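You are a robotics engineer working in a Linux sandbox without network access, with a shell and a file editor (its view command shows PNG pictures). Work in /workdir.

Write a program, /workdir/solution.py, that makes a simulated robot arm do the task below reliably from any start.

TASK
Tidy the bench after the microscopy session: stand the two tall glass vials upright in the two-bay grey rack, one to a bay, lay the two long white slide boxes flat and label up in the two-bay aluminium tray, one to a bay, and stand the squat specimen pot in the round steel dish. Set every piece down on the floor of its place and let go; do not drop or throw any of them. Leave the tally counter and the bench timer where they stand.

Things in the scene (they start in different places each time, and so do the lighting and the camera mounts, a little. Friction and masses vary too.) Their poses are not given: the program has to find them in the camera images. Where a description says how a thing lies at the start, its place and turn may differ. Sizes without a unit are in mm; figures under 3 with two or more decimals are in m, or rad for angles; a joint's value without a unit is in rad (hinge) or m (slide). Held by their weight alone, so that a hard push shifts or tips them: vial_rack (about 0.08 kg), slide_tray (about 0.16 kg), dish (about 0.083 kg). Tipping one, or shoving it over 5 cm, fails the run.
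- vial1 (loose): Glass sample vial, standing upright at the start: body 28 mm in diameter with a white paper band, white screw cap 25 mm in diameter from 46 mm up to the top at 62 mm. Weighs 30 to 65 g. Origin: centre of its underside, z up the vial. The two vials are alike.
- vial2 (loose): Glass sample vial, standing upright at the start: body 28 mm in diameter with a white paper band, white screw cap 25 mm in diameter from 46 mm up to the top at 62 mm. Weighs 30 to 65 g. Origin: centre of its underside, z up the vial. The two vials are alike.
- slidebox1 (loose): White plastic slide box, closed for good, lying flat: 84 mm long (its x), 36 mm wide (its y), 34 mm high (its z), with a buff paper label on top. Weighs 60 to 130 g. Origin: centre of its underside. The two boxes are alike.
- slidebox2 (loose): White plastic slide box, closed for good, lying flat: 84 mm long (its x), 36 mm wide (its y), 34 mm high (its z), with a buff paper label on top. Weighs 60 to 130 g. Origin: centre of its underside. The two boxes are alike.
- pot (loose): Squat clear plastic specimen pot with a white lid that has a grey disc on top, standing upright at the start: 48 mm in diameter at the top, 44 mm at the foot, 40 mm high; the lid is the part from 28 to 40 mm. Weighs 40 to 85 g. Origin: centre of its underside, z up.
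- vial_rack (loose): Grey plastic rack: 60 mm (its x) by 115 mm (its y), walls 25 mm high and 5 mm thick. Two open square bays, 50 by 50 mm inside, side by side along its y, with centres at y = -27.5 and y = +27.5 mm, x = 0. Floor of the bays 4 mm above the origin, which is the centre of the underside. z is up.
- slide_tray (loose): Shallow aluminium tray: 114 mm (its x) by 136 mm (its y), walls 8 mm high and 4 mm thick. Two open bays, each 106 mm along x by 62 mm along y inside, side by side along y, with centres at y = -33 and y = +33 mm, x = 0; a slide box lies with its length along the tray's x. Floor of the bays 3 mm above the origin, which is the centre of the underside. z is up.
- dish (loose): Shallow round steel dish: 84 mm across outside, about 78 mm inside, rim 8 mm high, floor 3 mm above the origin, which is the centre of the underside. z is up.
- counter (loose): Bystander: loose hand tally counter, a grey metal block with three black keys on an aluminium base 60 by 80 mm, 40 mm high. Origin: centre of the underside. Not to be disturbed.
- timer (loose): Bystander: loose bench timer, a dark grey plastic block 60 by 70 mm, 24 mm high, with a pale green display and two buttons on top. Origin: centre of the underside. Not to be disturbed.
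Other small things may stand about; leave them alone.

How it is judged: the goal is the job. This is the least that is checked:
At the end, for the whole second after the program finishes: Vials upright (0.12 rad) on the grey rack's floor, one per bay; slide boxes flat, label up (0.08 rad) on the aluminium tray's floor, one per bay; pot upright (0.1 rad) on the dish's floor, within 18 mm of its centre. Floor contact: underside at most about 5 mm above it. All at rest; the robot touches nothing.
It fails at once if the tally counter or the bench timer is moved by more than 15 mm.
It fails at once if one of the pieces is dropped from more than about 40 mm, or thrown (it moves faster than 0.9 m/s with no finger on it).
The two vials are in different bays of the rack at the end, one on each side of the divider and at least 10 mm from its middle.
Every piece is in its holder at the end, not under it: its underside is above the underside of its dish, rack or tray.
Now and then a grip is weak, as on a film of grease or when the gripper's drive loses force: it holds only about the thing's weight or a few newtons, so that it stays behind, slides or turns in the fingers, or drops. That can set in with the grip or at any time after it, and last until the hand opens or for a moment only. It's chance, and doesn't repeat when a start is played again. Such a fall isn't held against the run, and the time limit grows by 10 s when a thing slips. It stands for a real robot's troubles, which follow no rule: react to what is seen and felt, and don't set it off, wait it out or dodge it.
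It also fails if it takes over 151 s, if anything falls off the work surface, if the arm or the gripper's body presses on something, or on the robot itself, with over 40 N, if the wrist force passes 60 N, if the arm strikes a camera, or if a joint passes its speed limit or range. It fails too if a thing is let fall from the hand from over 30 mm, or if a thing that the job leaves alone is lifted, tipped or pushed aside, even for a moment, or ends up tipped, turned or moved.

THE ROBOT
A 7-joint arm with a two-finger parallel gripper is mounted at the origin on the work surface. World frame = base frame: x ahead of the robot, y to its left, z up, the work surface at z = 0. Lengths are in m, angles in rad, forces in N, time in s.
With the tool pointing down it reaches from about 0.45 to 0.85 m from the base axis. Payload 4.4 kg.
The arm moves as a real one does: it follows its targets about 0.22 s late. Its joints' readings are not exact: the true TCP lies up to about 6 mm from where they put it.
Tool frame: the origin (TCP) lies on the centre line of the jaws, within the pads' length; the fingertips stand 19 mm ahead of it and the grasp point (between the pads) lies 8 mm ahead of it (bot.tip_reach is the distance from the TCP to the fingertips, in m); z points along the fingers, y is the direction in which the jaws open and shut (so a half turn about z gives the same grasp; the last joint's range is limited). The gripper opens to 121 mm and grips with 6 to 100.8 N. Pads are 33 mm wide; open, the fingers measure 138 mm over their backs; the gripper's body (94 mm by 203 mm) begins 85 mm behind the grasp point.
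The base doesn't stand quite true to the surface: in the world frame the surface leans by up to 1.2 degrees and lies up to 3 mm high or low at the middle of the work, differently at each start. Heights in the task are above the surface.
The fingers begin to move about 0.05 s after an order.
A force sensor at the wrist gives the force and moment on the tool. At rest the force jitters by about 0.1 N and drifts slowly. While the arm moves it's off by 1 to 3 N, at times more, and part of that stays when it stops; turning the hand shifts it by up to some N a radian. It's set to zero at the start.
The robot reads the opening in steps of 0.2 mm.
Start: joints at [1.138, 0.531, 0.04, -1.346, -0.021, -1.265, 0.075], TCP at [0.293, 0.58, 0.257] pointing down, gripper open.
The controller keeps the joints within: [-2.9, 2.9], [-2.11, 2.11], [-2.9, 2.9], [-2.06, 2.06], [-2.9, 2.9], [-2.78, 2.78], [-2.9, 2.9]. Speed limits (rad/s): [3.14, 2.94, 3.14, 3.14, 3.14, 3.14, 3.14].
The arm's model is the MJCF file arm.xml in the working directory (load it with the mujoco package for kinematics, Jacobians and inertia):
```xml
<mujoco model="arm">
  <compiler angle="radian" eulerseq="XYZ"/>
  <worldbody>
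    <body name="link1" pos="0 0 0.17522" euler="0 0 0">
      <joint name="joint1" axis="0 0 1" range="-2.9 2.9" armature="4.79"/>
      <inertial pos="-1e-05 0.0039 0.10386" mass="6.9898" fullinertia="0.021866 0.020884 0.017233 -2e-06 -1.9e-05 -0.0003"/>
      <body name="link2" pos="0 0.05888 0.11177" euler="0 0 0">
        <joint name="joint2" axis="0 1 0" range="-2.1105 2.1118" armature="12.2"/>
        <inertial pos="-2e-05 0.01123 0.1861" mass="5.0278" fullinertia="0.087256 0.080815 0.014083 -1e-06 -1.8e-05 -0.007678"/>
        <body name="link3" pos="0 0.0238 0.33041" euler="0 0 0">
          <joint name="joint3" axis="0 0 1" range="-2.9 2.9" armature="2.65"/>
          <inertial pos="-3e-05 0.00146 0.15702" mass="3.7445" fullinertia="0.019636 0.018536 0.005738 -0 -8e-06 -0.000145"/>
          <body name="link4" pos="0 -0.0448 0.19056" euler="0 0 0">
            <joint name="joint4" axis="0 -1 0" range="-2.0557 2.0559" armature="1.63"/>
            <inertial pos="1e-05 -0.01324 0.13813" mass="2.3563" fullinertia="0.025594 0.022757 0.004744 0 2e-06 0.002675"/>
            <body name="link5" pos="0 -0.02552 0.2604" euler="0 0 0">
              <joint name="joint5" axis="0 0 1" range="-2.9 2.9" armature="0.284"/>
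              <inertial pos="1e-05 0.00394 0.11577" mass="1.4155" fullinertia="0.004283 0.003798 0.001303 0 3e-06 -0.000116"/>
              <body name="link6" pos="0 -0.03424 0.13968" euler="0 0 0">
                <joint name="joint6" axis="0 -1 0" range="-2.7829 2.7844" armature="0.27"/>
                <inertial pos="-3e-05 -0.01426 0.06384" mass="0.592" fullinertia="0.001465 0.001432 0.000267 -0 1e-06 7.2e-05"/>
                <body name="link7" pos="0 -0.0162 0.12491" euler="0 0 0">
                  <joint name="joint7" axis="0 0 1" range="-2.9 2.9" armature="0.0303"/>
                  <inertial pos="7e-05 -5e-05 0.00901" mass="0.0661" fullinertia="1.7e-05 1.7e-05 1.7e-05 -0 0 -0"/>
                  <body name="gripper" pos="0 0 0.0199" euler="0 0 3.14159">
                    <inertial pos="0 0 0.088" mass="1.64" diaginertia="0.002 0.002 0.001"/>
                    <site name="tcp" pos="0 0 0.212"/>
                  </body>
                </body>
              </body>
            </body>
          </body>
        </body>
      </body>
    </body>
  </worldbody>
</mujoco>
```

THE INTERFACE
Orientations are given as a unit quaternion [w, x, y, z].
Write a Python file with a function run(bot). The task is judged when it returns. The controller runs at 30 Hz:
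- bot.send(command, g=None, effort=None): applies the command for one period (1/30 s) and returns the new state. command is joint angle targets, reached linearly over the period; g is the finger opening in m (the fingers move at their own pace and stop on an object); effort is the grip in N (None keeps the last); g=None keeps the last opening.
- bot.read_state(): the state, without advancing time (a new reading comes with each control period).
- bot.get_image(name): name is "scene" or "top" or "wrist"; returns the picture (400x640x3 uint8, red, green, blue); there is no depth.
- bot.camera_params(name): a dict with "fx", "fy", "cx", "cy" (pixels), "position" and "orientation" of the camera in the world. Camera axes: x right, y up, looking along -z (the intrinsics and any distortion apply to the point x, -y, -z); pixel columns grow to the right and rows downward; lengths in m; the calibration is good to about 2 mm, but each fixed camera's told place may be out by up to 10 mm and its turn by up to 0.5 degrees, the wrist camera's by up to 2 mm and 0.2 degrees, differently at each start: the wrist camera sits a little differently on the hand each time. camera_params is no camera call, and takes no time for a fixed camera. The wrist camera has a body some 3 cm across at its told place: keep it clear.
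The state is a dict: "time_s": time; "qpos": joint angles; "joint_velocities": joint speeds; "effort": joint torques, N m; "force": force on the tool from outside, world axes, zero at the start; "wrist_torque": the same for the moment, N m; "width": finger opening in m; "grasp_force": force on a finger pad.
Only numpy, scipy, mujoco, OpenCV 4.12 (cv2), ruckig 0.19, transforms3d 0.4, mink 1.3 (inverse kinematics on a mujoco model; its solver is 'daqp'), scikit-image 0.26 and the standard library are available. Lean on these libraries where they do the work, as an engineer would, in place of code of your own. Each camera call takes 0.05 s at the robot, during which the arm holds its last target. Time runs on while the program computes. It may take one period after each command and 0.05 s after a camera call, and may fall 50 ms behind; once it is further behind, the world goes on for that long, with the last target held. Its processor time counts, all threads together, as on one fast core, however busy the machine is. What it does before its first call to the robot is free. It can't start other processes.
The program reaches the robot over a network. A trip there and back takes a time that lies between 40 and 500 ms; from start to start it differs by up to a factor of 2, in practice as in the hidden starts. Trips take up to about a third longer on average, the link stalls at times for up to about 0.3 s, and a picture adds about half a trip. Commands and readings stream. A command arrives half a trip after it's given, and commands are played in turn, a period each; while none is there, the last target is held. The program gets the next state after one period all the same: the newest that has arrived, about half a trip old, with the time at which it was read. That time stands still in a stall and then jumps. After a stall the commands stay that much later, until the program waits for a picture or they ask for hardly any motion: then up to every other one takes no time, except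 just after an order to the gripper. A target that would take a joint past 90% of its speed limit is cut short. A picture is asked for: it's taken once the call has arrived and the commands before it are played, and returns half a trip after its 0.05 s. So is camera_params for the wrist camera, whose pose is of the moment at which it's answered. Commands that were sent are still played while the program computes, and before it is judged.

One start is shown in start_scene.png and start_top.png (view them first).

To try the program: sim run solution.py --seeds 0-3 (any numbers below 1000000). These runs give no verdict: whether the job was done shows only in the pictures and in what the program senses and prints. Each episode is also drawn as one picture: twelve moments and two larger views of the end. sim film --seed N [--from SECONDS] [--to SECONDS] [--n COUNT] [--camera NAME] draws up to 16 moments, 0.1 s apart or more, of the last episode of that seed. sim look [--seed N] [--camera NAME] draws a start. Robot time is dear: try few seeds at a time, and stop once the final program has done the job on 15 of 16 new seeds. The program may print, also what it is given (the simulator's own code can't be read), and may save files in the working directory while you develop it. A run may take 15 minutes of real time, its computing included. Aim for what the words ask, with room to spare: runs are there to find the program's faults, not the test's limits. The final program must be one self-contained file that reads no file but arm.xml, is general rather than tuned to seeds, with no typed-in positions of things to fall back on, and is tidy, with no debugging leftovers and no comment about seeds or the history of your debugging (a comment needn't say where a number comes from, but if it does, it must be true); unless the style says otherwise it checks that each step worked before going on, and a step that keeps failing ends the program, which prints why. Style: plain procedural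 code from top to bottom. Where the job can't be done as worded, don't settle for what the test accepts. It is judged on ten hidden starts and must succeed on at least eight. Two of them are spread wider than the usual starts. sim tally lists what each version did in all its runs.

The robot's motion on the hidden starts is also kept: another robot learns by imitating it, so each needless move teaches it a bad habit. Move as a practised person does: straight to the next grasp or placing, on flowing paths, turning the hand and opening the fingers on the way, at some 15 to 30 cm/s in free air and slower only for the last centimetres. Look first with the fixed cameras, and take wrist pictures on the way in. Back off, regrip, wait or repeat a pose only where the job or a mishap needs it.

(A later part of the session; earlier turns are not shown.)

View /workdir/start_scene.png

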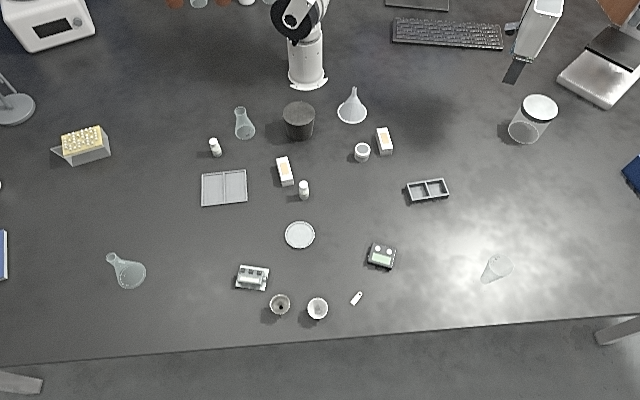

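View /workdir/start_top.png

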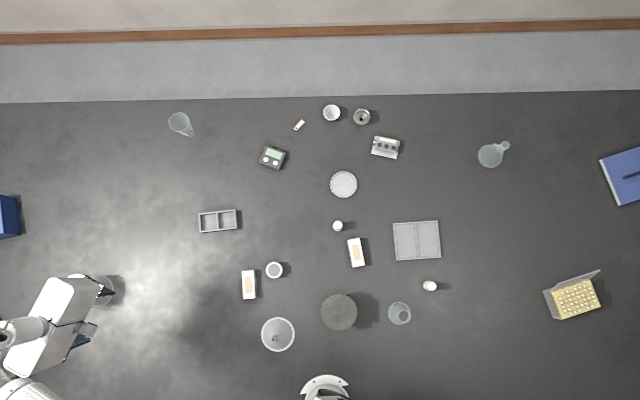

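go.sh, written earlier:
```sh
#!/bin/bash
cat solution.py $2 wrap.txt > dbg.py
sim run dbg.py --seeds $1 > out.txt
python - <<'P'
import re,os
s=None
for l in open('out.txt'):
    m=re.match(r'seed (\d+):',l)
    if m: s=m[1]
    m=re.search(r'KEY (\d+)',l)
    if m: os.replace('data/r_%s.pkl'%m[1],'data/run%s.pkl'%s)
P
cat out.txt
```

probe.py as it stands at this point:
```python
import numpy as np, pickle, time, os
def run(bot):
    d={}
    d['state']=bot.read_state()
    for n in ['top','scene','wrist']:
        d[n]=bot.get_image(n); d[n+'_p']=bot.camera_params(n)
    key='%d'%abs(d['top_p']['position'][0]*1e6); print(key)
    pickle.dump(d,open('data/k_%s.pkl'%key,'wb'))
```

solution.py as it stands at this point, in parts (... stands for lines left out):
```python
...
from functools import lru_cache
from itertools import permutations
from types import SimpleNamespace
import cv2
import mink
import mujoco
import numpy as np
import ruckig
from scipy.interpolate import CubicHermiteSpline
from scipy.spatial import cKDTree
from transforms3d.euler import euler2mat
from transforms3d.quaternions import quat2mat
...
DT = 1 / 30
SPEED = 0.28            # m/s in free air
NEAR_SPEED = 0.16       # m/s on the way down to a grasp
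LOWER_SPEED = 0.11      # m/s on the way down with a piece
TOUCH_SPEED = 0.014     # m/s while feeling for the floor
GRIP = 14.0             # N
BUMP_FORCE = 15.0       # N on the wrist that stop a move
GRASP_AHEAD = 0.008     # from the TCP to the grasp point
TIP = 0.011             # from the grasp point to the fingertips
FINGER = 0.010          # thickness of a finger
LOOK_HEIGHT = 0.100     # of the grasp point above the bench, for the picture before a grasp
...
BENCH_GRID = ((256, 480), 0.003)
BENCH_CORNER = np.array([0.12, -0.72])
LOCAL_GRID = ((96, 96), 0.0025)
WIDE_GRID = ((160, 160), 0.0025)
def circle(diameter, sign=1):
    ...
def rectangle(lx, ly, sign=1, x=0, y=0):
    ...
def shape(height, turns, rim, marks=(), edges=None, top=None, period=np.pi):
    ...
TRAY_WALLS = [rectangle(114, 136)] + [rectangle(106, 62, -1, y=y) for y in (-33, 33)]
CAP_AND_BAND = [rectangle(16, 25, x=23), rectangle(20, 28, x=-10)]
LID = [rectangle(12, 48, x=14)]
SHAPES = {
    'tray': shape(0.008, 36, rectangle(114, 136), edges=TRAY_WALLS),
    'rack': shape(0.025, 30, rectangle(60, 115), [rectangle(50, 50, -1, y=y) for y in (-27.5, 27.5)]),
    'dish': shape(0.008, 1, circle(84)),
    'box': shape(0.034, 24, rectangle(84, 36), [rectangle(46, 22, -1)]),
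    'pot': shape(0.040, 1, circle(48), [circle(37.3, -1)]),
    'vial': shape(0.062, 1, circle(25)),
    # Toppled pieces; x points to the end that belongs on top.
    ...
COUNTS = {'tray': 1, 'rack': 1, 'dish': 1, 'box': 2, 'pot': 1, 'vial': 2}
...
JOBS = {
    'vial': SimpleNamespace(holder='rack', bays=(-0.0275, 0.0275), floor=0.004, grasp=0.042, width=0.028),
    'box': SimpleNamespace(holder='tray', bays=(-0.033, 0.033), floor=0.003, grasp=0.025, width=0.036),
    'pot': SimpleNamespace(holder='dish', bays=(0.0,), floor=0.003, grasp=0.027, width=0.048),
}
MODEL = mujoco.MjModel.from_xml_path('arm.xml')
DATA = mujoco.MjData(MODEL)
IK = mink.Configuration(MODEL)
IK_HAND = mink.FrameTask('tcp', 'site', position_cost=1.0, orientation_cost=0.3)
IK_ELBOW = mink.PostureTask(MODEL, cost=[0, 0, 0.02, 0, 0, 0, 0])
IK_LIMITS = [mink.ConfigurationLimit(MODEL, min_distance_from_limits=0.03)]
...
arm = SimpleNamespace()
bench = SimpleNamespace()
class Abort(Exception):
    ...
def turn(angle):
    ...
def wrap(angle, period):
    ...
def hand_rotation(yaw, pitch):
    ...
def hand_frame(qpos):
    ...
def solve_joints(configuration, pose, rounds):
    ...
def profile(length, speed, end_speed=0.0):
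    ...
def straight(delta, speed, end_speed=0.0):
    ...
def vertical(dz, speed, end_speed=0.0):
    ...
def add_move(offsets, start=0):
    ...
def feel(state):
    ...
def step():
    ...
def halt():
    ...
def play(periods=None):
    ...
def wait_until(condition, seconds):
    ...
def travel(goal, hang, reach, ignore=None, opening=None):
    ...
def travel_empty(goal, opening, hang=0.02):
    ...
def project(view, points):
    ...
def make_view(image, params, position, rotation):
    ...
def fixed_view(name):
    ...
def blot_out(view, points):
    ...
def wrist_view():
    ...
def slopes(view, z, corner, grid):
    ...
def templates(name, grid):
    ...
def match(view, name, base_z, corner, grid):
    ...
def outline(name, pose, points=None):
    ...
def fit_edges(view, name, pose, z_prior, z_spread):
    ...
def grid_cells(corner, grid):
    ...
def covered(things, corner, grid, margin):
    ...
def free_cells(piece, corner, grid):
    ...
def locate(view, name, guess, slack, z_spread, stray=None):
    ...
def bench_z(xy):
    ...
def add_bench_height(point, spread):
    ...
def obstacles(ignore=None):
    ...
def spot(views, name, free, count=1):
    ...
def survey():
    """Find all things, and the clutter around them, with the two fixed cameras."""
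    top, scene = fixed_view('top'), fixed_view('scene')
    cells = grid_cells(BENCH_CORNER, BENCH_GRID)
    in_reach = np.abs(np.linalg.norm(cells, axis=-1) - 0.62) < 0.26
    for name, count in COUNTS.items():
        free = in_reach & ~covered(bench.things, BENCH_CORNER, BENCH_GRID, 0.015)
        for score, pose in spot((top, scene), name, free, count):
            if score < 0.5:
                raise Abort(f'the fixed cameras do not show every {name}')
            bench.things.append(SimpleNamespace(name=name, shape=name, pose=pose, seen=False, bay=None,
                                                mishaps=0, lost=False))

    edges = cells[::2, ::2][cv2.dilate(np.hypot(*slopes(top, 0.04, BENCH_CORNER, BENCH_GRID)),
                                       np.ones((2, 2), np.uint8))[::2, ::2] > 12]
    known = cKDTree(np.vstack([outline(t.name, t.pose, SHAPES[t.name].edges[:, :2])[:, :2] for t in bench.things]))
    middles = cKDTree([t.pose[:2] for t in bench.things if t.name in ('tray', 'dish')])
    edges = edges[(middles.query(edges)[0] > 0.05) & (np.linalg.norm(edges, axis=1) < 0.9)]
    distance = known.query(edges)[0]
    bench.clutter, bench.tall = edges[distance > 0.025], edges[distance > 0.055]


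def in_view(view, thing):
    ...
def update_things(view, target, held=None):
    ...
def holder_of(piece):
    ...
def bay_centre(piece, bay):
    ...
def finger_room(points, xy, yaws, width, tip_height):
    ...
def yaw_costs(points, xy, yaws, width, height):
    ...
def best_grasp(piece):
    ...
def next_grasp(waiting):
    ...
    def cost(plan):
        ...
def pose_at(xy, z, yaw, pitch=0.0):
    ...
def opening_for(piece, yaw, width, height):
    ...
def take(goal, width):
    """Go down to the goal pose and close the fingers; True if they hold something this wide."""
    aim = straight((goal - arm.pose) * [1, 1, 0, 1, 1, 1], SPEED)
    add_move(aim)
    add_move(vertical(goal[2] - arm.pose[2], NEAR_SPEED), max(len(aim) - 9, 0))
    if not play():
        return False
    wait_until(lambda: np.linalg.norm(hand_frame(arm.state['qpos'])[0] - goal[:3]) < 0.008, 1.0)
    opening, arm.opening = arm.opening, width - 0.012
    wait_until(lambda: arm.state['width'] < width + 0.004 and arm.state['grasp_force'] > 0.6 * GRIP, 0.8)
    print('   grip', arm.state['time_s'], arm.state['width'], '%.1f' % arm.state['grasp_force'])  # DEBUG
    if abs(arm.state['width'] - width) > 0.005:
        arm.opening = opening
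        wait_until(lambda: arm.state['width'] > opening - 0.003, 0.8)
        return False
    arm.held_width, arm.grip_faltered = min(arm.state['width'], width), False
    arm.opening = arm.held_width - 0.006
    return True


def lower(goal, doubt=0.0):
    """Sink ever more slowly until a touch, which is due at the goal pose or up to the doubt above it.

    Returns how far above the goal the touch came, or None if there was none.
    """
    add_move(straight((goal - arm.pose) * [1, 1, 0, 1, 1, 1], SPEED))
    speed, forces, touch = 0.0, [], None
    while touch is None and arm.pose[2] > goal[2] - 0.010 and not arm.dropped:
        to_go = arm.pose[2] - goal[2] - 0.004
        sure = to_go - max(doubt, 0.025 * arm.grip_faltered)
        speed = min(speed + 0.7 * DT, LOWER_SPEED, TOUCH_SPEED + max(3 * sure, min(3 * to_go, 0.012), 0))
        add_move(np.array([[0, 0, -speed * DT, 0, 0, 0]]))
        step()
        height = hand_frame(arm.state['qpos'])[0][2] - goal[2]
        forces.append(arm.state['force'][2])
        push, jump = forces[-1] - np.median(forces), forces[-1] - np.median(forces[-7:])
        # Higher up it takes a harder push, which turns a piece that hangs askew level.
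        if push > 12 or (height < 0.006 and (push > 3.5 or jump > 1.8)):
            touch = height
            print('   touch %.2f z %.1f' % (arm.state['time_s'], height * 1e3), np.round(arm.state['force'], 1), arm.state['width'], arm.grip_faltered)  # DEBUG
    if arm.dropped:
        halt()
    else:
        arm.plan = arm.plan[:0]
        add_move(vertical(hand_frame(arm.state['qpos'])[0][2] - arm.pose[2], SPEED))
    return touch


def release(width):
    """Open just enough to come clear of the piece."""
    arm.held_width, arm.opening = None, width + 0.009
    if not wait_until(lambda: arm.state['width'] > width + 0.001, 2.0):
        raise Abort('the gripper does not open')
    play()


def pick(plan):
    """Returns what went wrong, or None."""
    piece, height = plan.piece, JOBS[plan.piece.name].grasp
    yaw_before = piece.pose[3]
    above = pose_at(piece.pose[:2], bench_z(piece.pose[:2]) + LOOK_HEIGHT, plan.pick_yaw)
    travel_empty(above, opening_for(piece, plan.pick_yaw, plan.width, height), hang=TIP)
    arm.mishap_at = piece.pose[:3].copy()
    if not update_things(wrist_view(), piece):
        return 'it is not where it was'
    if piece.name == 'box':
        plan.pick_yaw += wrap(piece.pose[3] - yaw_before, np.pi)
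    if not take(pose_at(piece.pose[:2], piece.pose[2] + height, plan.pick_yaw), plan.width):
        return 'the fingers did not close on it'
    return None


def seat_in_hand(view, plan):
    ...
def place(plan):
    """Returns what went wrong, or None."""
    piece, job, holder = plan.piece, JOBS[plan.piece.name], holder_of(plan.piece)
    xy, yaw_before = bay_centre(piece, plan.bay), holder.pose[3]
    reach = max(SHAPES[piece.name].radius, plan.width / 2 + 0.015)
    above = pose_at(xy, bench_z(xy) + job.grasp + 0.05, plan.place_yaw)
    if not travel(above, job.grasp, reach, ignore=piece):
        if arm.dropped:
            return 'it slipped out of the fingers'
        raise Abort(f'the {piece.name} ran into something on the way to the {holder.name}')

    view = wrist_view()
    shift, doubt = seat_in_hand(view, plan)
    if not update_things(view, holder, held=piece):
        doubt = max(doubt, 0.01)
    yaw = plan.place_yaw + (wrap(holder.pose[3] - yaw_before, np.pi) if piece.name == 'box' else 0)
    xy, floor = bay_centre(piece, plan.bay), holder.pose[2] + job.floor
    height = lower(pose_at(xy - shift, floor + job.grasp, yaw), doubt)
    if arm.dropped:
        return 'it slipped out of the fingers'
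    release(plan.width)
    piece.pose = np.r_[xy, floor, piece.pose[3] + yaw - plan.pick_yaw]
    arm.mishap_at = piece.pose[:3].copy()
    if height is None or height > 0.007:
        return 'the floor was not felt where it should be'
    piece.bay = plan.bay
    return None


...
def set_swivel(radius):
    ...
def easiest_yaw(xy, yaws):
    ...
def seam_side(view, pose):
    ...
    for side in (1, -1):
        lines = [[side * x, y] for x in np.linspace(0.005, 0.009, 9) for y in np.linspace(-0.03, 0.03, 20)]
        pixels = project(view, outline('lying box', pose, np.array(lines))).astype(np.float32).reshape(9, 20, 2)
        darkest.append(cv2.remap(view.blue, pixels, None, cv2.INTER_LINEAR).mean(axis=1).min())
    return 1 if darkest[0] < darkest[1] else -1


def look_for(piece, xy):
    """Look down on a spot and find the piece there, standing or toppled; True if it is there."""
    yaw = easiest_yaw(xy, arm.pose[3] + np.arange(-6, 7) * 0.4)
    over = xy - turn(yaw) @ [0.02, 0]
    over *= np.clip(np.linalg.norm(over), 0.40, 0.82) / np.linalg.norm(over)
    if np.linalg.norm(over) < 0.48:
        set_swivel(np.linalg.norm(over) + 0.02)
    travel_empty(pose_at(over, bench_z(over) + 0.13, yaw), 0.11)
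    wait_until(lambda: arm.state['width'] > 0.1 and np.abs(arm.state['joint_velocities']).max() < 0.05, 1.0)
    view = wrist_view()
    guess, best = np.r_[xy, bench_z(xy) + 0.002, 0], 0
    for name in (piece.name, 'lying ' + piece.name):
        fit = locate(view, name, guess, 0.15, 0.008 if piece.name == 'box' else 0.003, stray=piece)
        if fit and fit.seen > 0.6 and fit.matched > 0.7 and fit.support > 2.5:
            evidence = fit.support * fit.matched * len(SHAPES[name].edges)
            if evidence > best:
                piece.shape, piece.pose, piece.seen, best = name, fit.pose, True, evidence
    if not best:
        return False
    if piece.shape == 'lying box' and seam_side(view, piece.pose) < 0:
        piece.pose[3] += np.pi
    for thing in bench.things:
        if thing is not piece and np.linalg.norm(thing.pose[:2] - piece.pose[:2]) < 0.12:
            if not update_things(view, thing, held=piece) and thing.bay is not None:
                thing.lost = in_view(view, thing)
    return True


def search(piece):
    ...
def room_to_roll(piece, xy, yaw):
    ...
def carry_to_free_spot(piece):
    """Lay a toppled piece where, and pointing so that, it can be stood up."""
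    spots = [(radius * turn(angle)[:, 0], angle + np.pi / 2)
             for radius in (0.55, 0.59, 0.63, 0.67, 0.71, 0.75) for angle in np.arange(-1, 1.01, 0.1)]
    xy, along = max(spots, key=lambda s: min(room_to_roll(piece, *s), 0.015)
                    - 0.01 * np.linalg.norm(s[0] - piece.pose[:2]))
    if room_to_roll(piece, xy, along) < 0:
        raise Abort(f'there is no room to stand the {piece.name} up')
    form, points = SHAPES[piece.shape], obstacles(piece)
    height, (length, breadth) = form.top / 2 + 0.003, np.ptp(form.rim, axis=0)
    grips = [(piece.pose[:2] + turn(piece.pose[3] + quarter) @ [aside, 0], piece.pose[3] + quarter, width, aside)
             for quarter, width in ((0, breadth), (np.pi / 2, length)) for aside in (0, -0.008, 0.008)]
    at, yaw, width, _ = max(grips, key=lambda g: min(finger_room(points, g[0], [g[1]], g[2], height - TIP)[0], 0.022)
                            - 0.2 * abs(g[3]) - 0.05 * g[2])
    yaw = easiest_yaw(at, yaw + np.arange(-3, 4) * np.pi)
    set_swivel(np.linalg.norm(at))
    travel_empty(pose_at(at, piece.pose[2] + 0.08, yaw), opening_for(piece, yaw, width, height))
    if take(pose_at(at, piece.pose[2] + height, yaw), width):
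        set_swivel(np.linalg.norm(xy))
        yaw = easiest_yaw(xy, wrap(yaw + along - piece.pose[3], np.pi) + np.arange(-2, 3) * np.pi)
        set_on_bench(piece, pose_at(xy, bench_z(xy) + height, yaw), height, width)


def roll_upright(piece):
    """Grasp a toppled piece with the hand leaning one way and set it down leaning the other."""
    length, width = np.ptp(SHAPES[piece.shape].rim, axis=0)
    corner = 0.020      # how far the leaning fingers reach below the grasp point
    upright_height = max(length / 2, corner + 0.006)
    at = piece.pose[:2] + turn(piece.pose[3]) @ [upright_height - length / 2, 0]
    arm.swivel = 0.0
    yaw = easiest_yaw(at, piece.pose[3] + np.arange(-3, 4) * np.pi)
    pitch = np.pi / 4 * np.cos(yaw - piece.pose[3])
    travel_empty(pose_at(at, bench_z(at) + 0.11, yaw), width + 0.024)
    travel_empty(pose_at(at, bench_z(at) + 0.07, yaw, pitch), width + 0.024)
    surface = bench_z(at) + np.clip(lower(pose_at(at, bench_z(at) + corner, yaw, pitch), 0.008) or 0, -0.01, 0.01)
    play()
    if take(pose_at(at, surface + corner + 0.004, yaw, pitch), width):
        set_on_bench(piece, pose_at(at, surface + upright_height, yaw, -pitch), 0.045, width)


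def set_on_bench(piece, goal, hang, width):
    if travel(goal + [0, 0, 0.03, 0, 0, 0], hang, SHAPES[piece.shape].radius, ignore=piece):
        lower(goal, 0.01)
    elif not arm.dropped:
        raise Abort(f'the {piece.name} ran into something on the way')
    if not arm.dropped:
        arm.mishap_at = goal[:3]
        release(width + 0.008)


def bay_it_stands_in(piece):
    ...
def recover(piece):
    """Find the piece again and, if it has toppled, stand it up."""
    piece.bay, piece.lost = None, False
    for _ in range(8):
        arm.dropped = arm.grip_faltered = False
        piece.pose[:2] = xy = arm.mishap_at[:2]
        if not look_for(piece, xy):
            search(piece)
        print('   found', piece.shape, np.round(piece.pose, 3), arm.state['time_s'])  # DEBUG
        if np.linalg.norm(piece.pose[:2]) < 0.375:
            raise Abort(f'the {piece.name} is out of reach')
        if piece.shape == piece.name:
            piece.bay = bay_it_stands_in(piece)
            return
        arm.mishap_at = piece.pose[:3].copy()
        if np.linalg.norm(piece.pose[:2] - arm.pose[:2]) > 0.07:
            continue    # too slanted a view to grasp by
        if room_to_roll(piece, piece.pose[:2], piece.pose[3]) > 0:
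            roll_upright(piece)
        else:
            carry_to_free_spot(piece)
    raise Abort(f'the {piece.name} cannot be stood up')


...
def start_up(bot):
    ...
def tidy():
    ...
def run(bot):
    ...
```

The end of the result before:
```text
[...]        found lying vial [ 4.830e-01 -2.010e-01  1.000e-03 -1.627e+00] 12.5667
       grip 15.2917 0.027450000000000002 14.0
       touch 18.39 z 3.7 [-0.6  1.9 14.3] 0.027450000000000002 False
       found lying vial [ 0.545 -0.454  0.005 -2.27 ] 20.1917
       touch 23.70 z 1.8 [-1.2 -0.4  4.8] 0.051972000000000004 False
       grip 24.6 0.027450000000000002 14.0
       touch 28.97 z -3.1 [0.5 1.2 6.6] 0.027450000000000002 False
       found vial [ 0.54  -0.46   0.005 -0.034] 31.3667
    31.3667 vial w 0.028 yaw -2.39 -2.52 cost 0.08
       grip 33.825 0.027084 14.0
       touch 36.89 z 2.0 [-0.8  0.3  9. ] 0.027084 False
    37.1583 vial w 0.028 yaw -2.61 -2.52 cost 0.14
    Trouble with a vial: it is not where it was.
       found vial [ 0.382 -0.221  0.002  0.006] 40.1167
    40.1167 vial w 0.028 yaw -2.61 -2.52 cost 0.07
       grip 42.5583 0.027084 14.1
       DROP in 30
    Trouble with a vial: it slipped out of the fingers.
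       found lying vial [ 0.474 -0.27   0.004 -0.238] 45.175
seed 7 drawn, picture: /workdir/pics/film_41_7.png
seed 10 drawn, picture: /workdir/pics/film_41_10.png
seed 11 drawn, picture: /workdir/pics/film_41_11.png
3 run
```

```bash
cd /workdir; sed -n '/^seed 7:/,/^seed 10:/p' out.txt | tail -12; sed -n '/^seed 11:/,$p' out.txt | tail -32; sim film --seed 7 --from 13.5 --to 15.92 --n 8 --camera wrist;  sim film --seed 11 --from 45 --to 47.73 --n 8 --camera wrist
```

```text
    7.7417 vial w 0.028 yaw 0.00 0.00 cost 0.35
          locate rack [ 0.5 -0.3 -1.4] 1.00 0.97 4.9
          locate vial [-2.1  0.7  0.8] 0.87 0.91 5.4
       grip 10.75 0.027084 14.0
       DROP in 32
          locate rack [-0.  -0.4  0.4] 0.57 0.87 4.3
    Trouble with a vial: it slipped out of the fingers.
          locate vial [ 14.3 -28.7  -0.2] 1.00 0.56 3.2
          locate lying vial [ 4.5 -6.5  0.2] 1.00 0.75 4.2
          locate rack [ 0.4 -0.7  0.8] 0.96 0.72 3.8
       found lying vial [ 0.622 -0.068  0.006 -1.394] 13.6583
seed 10: ran (72.0 s, 0.61 s of it while the program computed)
       touch 28.97 z -3.1 [0.5 1.2 6.6] 0.027450000000000002 False
          locate vial [-4.5 -6.   0.6] 1.00 0.82 5.5
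          locate lying vial [11.3  6.6  0.1] 1.00 0.38 2.1
       found vial [ 0.54  -0.46   0.005 -0.034] 31.3667
    31.3667 vial w 0.028 yaw -2.39 -2.52 cost 0.08
          locate pot [-10.8   3.9  -0.1] 0.59 0.97 6.0
          locate vial [ 0.5 -1.3  0.8] 1.00 0.97 6.3
       grip 33.825 0.027084 14.0
          locate rack [1.3 2.9 0. ] 0.20 0.80 4.1
       touch 36.89 z 2.0 [-0.8  0.3  9. ] 0.027084 False
    37.1583 vial w 0.028 yaw -2.61 -2.52 cost 0.14
          locate vial [  1.8 -17.5   0. ] 1.00 0.26 0.6
    Trouble with a vial: it is not where it was.
          locate vial [-23.4   5.6  -0.1] 1.00 0.74 5.3
          locate lying vial [ 58.8 -39.8  -0.3] 0.83 0.52 2.3
          locate rack [1.3 3.5 0.3] 0.81 0.93 4.8
       found vial [ 0.382 -0.221  0.002  0.006] 40.1167
    40.1167 vial w 0.028 yaw -2.61 -2.52 cost 0.07
          locate vial [ 0.2 -1.  -0.8] 1.00 0.95 6.1
       grip 42.5583 0.027084 14.1
       DROP in 30
          locate rack [ 1.8 -1.1  0. ] 0.60 0.76 3.7
    Trouble with a vial: it slipped out of the fingers.
          locate vial [ 27.1 -12.8  -0.5] 1.00 0.51 3.1
          locate lying vial [11.6 -3.8  0.9] 1.00 0.94 5.5
          locate rack [1.  0.6 0.3] 1.00 0.90 4.7
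          locate vial [0.5 1.6 0.5] 1.00 0.90 5.8
       found lying vial [ 0.474 -0.27   0.004 -0.238] 45.175
seed 7 drawn, picture: /workdir/pics/film_41_7.png
seed 10 drawn, picture: /workdir/pics/film_41_10.png
seed 11 drawn, picture: /workdir/pics/film_41_11.png
3 run
picture: /workdir/pics/part_0_7.png
picture: /workdir/pics/part_1_11.png
```

View /workdir/pics/part_0_7.png

View /workdir/pics/part_1_11.png

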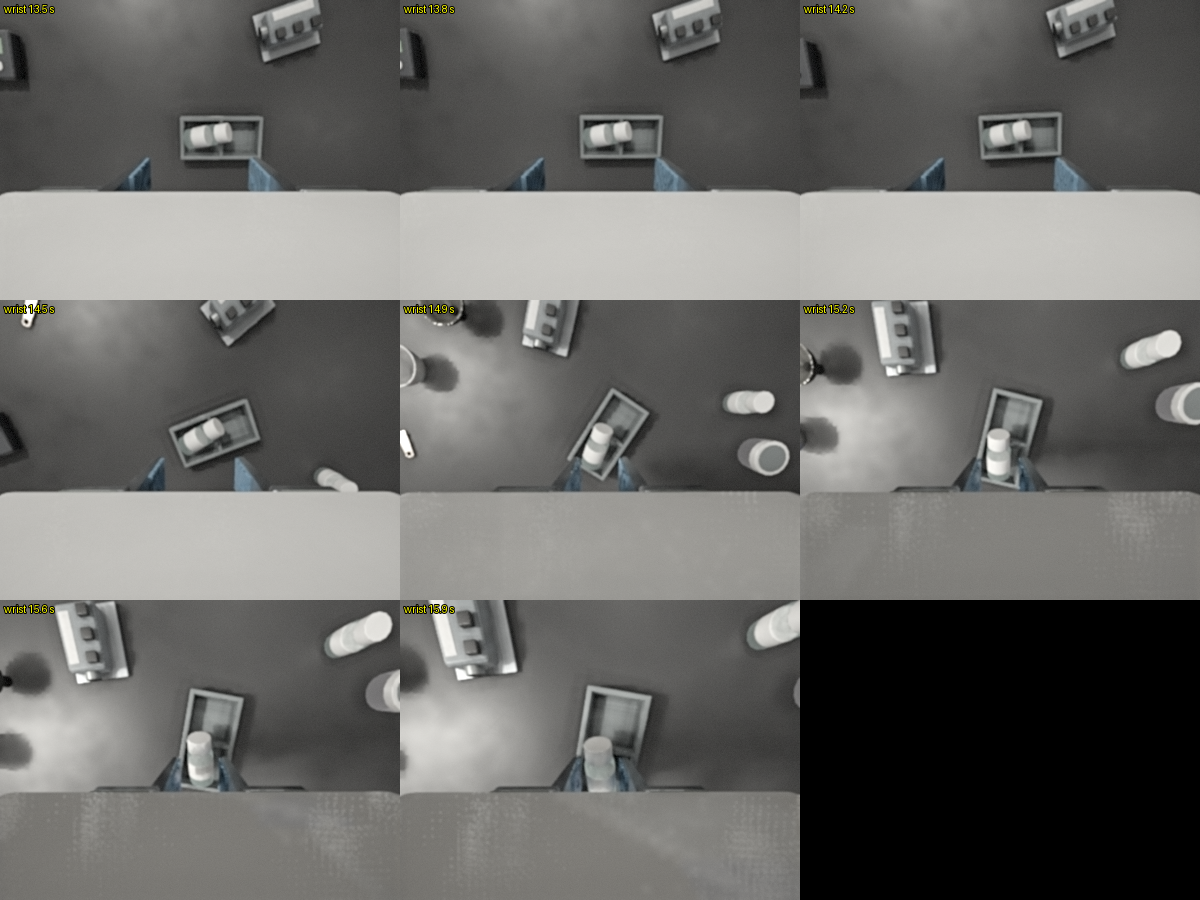

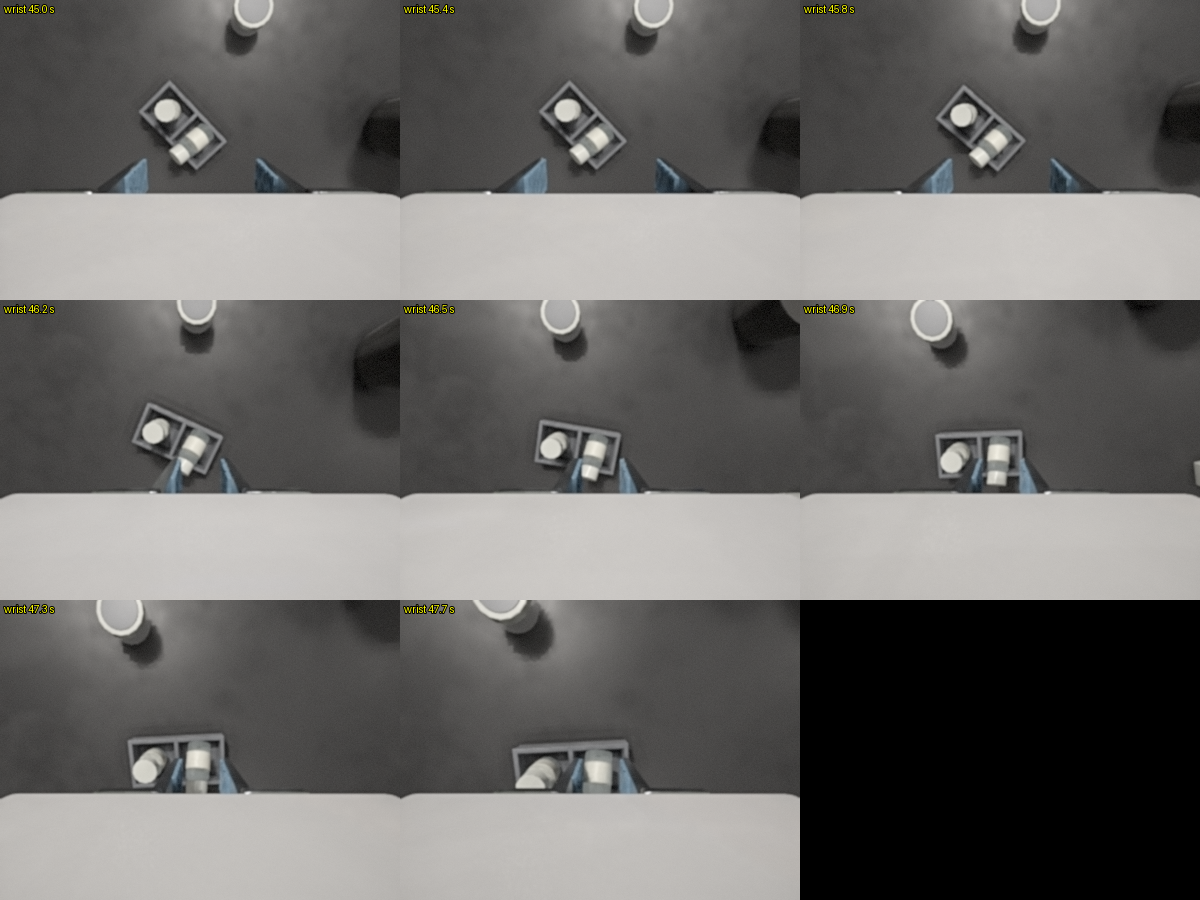

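```bash
cd /workdir; sed -n '/^seed 11:/,$p' out.txt | head -40; python - <<'E'
s=open('solution.py').read()
def rep(a,b):
    global s
    assert s.count(a)>=1,a
    s=s.replace(a,b)
def between(a,b,new):
    global s
    i=s.index(a); j=s.index(b,i) if b else len(s); s=s[:i]+new+s[j:]
# lower() goes before take(), which now uses it
i=s.index("def take("); j=s.index("def lower("); k=s.index("def release(")
s=s[:i]+s[j:k]+s[i:j]+s[k:]
between("def take(","    opening, arm.opening",'''def take(goal, width, by_feel=False):
    """Go down to the goal pose and close the fingers; True if they hold something this wide.

    By feel, the last part is slow and stops just above whatever the fingers meet.
    """
    if by_feel:
        touch = lower(goal + [0, 0, 0.010, 0, 0, 0], 0.025)
        play()
        if touch is not None:
            goal = goal + [0, 0, 0.010 + touch + 0.003, 0, 0, 0]
    aim = straight((goal - arm.pose) * [1, 1, 0, 1, 1, 1], SPEED)
    add_move(aim)
    add_move(vertical(goal[2] - arm.pose[2], NEAR_SPEED), max(len(aim) - 9, 0))
    if not play():
        return False
    wait_until(lambda: np.linalg.norm(hand_frame(arm.state['qpos'])[0] - goal[:3]) < 0.008, 1.0)
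''')
rep("min(3 * to_go, 0.012)","min(3 * to_go, 0.008)")
rep("plan.pick_yaw), plan.width):\n        return 'the fingers","plan.pick_yaw), plan.width, piece.perched):\n        return 'the fingers")
rep("mishaps=0, lost=False","mishaps=0, lost=False, perched=False")
rep("height > 0.007","height > 0.009")
between("    surface = bench_z(at) + np.clip","def set_on_bench",'''    if take(pose_at(at, bench_z(at) + corner - 0.005, yaw, pitch), width, by_feel=True):
        surface = arm.pose[2] - corner - 0.003
        set_on_bench(piece, pose_at(at, surface + upright_height, yaw, -pitch), 0.045, width)


''')
rep("        lower(goal, 0.01)\n","        lower(goal, 0.02)\n")
rep("goal + [0, 0, 0.03, 0, 0, 0], hang","goal + [0, 0, 0.035, 0, 0, 0], hang")
rep("min(room_to_roll(piece, *s), 0.015)","min(room_to_roll(piece, *s), 0.008)")
between("    form, points = SHAPES[piece.shape]","def roll_upright",'''    form, points = SHAPES[piece.shape], obstacles(piece)
    length, breadth = np.ptp(form.rim, axis=0)
    rests_on = support_height(piece)
    height = max(form.top / 2 + 0.003, rests_on + TIP + 0.003)
    middle = piece.pose[:2] + turn(piece.pose[3]) @ [0.006 * (rests_on > 0.02), 0]    # a leaning vial's cap end is higher
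    grips = [(middle + turn(piece.pose[3] + quarter) @ [aside, 0], piece.pose[3] + quarter, width, aside)
             for quarter, width in ((0, breadth), (np.pi / 2, length)) for aside in (0, -0.008, 0.008)]
    at, yaw, width, _ = max(grips, key=lambda g: min(finger_room(points, g[0], [g[1]], g[2], height - TIP)[0], 0.018)
                            - 0.2 * abs(g[3]) - 0.1 * g[2])
    yaw = easiest_yaw(at, yaw + np.arange(-3, 4) * np.pi)
    set_swivel(np.linalg.norm(at))
    travel_empty(pose_at(at, bench_z(at) + height + 0.06, yaw), opening_for(piece, yaw, width, height))
    if take(pose_at(at, bench_z(at) + height, yaw), width, by_feel=True):
        set_swivel(np.linalg.norm(xy))
        yaw = easiest_yaw(xy, wrap(yaw + along - piece.pose[3], np.pi) + np.arange(-2, 3) * np.pi)
        set_on_bench(piece, pose_at(xy, bench_z(xy) + min(height, form.top / 2 + 0.008), yaw), height, width)


''')
rep("def look_for(",'''def support_height(piece):
    """Height of the highest thing that the middle of the piece is over; zero on the open bench."""
    below = [thing for thing in bench.things if thing is not piece and cv2.pointPolygonTest(
        cv2.convexHull(outline(thing.shape, thing.pose)[:, :2].astype(np.float32)), piece.pose[:2], True) > -0.003]
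    return max((SHAPES[thing.shape].top for thing in below), default=0.0)


def look_for(''')
rep("""    if piece.shape == 'lying box' and""","""    if piece.shape != 'vial' and support_height(piece) > 0.02:
        raised = np.r_[piece.pose[:2], bench_z(xy) + 0.02, piece.pose[3]]
        piece.pose = getattr(locate(view, piece.shape, raised, 0.02, 0.004), 'pose', raised)
    if piece.shape == 'lying box' and""")
rep("piece.perched)","by_feel=piece.fell)")
rep("perched=False","fell=False")
rep("            piece.bay = bay_it_stands_in(piece)\n","            piece.bay, piece.fell = bay_it_stands_in(piece), support_height(piece) > 0\n")
s=s.replace("piece.fell","piece.perched").replace("fell=False","perched=False")
rep("        if room_to_roll(piece, piece.pose[:2], piece.pose[3]) > 0:","        if not support_height(piece) and room_to_roll(piece, piece.pose[:2], piece.pose[3]) > 0:")
open('solution.py','w').write(s)
s=open('wrap.txt').read()
s=s.replace("""    try:
        _run(B())""","""    key = '%d' % (bot.camera_params('top')['position'][0] * 1e6)
    print('KEY', key)
    try:
        _run(B())""").replace("""    key = '%d' % (bot.camera_params('top')['position'][0] * 1e6)
    print('KEY', key)
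    pickle.dump""","""    finally:
        pickle.dump""")
open('wrap.txt','w').write(s)
s=open('go.sh').read().replace("if m: os.replace","if m and os.path.exists('data/r_%s.pkl'%m[1]): os.replace"); open('go.sh','w').write(s)
E
./go.sh 7,11 drop.txt | grep -v locate
```

```text
seed 11: stopped at 47.73 s: the force at the wrist passed 60 N (47.73 s, 0.58 s of it while the program computed)
  peaks (forces smoothed over 0.04 s; joint_speed as a share of its limit): {'wrist_N': 65.2, 'joint_speed': 0.77}
  printed:
    0.0333 box w 0.036 yaw 1.70 0.00 cost 0.46
          locate box [13.8  4.  -3.9] 0.77 0.99 6.1
       grip 3.4667 0.035868 14.0
       DROP in 53
          locate box [-0.4 -0.7 -1.9] 0.40 0.93 4.2
          locate tray [1.4 1.1 2.2] 0.49 0.99 5.4
    Trouble with a box: it slipped out of the fingers.
          locate box [-6.6 -1.6 -0.8] 1.00 1.00 5.8
          locate lying box [-6.2 -1.4  0.9] 1.00 1.00 6.8
          locate tray [-0.5  0.1  0.1] 0.91 0.96 5.4
          locate box [-0.3 -3.1 -1.4] 1.00 0.99 6.3
          locate vial [-0.3  2.2  1.2] 1.00 1.00 7.0
       found box [ 0.519  0.31  -0.001 -0.054] 7.1167
    7.1167 vial w 0.028 yaw -0.11 -0.10 cost 0.34
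          locate vial [ 0.3 -3.2  0.1] 0.72 1.00 6.1
       grip 9.9083 0.027267 14.0
       DROP in 40
    Trouble with a vial: it slipped out of the fingers.
          locate vial [19.8 33.5  0.4] 1.00 0.46 2.6
          locate lying vial [14.7 27.   1.1] 1.00 0.97 6.2
          locate rack [-2.2 -3.2  3.5] 0.85 1.00 5.8
          locate dish [ 1.  -2.2  1.3] 0.77 1.00 6.8
          locate vial [25.1 -5.  -0. ] 0.31 0.83 3.2
       found lying vial [ 4.830e-01 -2.010e-01  1.000e-03 -1.627e+00] 12.5667
       grip 15.2917 0.027450000000000002 14.0
       touch 18.39 z 3.7 [-0.6  1.9 14.3] 0.027450000000000002 False
          locate vial [1.5 2.5 0.2] 1.00 0.46 2.6
          locate lying vial [1.9 3.2 0.9] 1.00 0.88 5.1
       found lying vial [ 0.545 -0.454  0.005 -2.27 ] 20.1917
       touch 23.70 z 1.8 [-1.2 -0.4  4.8] 0.051972000000000004 False
       grip 24.6 0.027450000000000002 14.0
       touch 28.97 z -3.1 [0.5 1.2 6.6] 0.027450000000000002 False
          locate vial [-4.5 -6.   0.6] 1.00 0.82 5.5
          locate lying vial [11.3  6.6  0.1] 1.00 0.38 2.1
       found vial [ 0.54  -0.46   0.005 -0.034] 31.3667
    31.3667 vial w 0.028 yaw -2.39 -2.52 cost 0.08
          locate pot [-10.8   3.9  -0.1] 0.59 0.97 6.0
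seed 7: ran (80.08 s, 0.68 s of it while the program computed)
  peaks (forces smoothed over 0.04 s; joint_speed as a share of its limit): {'wrist_N': 35.81, 'joint_speed': 0.52}
  printed:
    KEY 338357
    0.2083 box w 0.036 yaw 0.39 0.00 cost 0.53
       grip 4.2917 0.035868 14.0
       DROP in 51
       touch 6.43 z 7.2 [-6.5  0.2 31.3] 0.034953 True
    6.7333 vial w 0.028 yaw 0.00 0.00 cost 0.35
       grip 9.7333 0.027084 16.4
       DROP lowering 6
       touch 11.64 z 26.9 [-2.   2.3 33.4] 0.023973 True
    Trouble with a vial: the floor was not felt where it should be.
       found vial [ 0.62  -0.059  0.007  0.035] 13.6
    13.6 pot w 0.048 yaw 0.00 0.00 cost 0.27
       grip 16.4083 0.04758 14.0
       DROP in 24
    Trouble with a pot: it slipped out of the fingers.
       found pot [ 0.451 -0.285  0.001 -0.112] 19.0583
    19.0583 pot w 0.048 yaw 0.15 0.21 cost 0.09
       grip 21.2417 0.04758 14.1
       touch 24.72 z 4.7 [-0.7  3.1 14.6] 0.04758 False
    25.0167 vial w 0.028 yaw 0.17 0.01 cost 0.27
       grip 27.7667 0.027267 16.4
       DROP in 23
    Trouble with a vial: it slipped out of the fingers.
       found lying vial [ 0.62  -0.176  0.005 -0.145] 30.1833
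       grip 35.1167 0.062037 14.0
       touch 38.77 z 1.1 [-1.4  0.  12.3] 0.062037 False
       found lying vial [ 0.514 -0.217  0.004 -1.971] 40.45
       found lying vial [ 0.513 -0.219  0.003 -1.964] 48.875
       touch 53.48 z -6.4 [-1.4 -1.6  5.7] 0.051972000000000004 False
       grip 54.3417 0.027450000000000002 14.0
       touch 58.77 z 2.4 [-0.7  0.   4. ] 0.027450000000000002 False
       found vial [ 0.512 -0.229  0.003 -0.239] 61.3167
    61.3167 vial w 0.028 yaw 0.02 0.01 cost 0.13
       grip 63.6833 0.027084 16.1
    Trouble with a vial: it slipped out of the fingers.
       found vial [ 0.519 -0.212  0.003  0.118] 65.7917
    65.7917 vial w 0.028 yaw 0.12 0.01 cost 0.05
       grip 67.525 0.027084 14.1
       touch 69.87 z 20.3 [-2.4 -0.3 18.3] 0.023973 True
    Trouble with a vial: the floor was not felt where it should be.
       found vial [ 0.633 -0.113  0.006  0.107] 71.4417
    71.4417 box w 0.036 yaw -0.92 0.01 cost 0.82
       grip 74.7917 0.035868 14.0
       touch 77.71 z 3.5 [-1.8 -1.   4.7] 0.035868 False
seed 11: ran (34.78 s, 0.78 s of it while the program computed)
  peaks (forces smoothed over 0.04 s; joint_speed as a share of its limit): {'wrist_N': 39.11, 'joint_speed': 0.59}
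  printed:
    KEY 351424
    0.2083 box w 0.036 yaw 1.70 0.00 cost 0.46
       grip 3.6417 0.035868 14.0
       DROP lowering 10
    Trouble with a box: it slipped out of the fingers.
       found box [ 0.523  0.313 -0.002 -0.045] 7.5167
    7.5167 vial w 0.028 yaw -0.12 -0.10 cost 0.34
       grip 10.275 0.027267 14.0
       DROP in 38
    Trouble with a vial: it slipped out of the fingers.
       leads [(0.77, array([ 0.459, -0.24 ])), (0.66, array([ 0.492, -0.216])), (0.6, array([ 0.462, -0.228])), (0.54, array([ 0.444, -0.327]))]
       found vial [ 0.476 -0.241 -0.    -0.072] 21.425
    21.425 vial w 0.028 yaw 0.71 0.62 cost 0.05
    Trouble with a vial: it is not where it was.
       leads [(0.77, array([ 0.459, -0.24 ])), (0.66, array([ 0.492, -0.216])), (0.6, array([ 0.462, -0.228])), (0.54, array([ 0.444, -0.327]))]
    Stopped: the vial cannot be found
seed 7 drawn, picture: /workdir/pics/film_43_7.png
seed 11 drawn, picture: /workdir/pics/film_43_11.png
2 run
```

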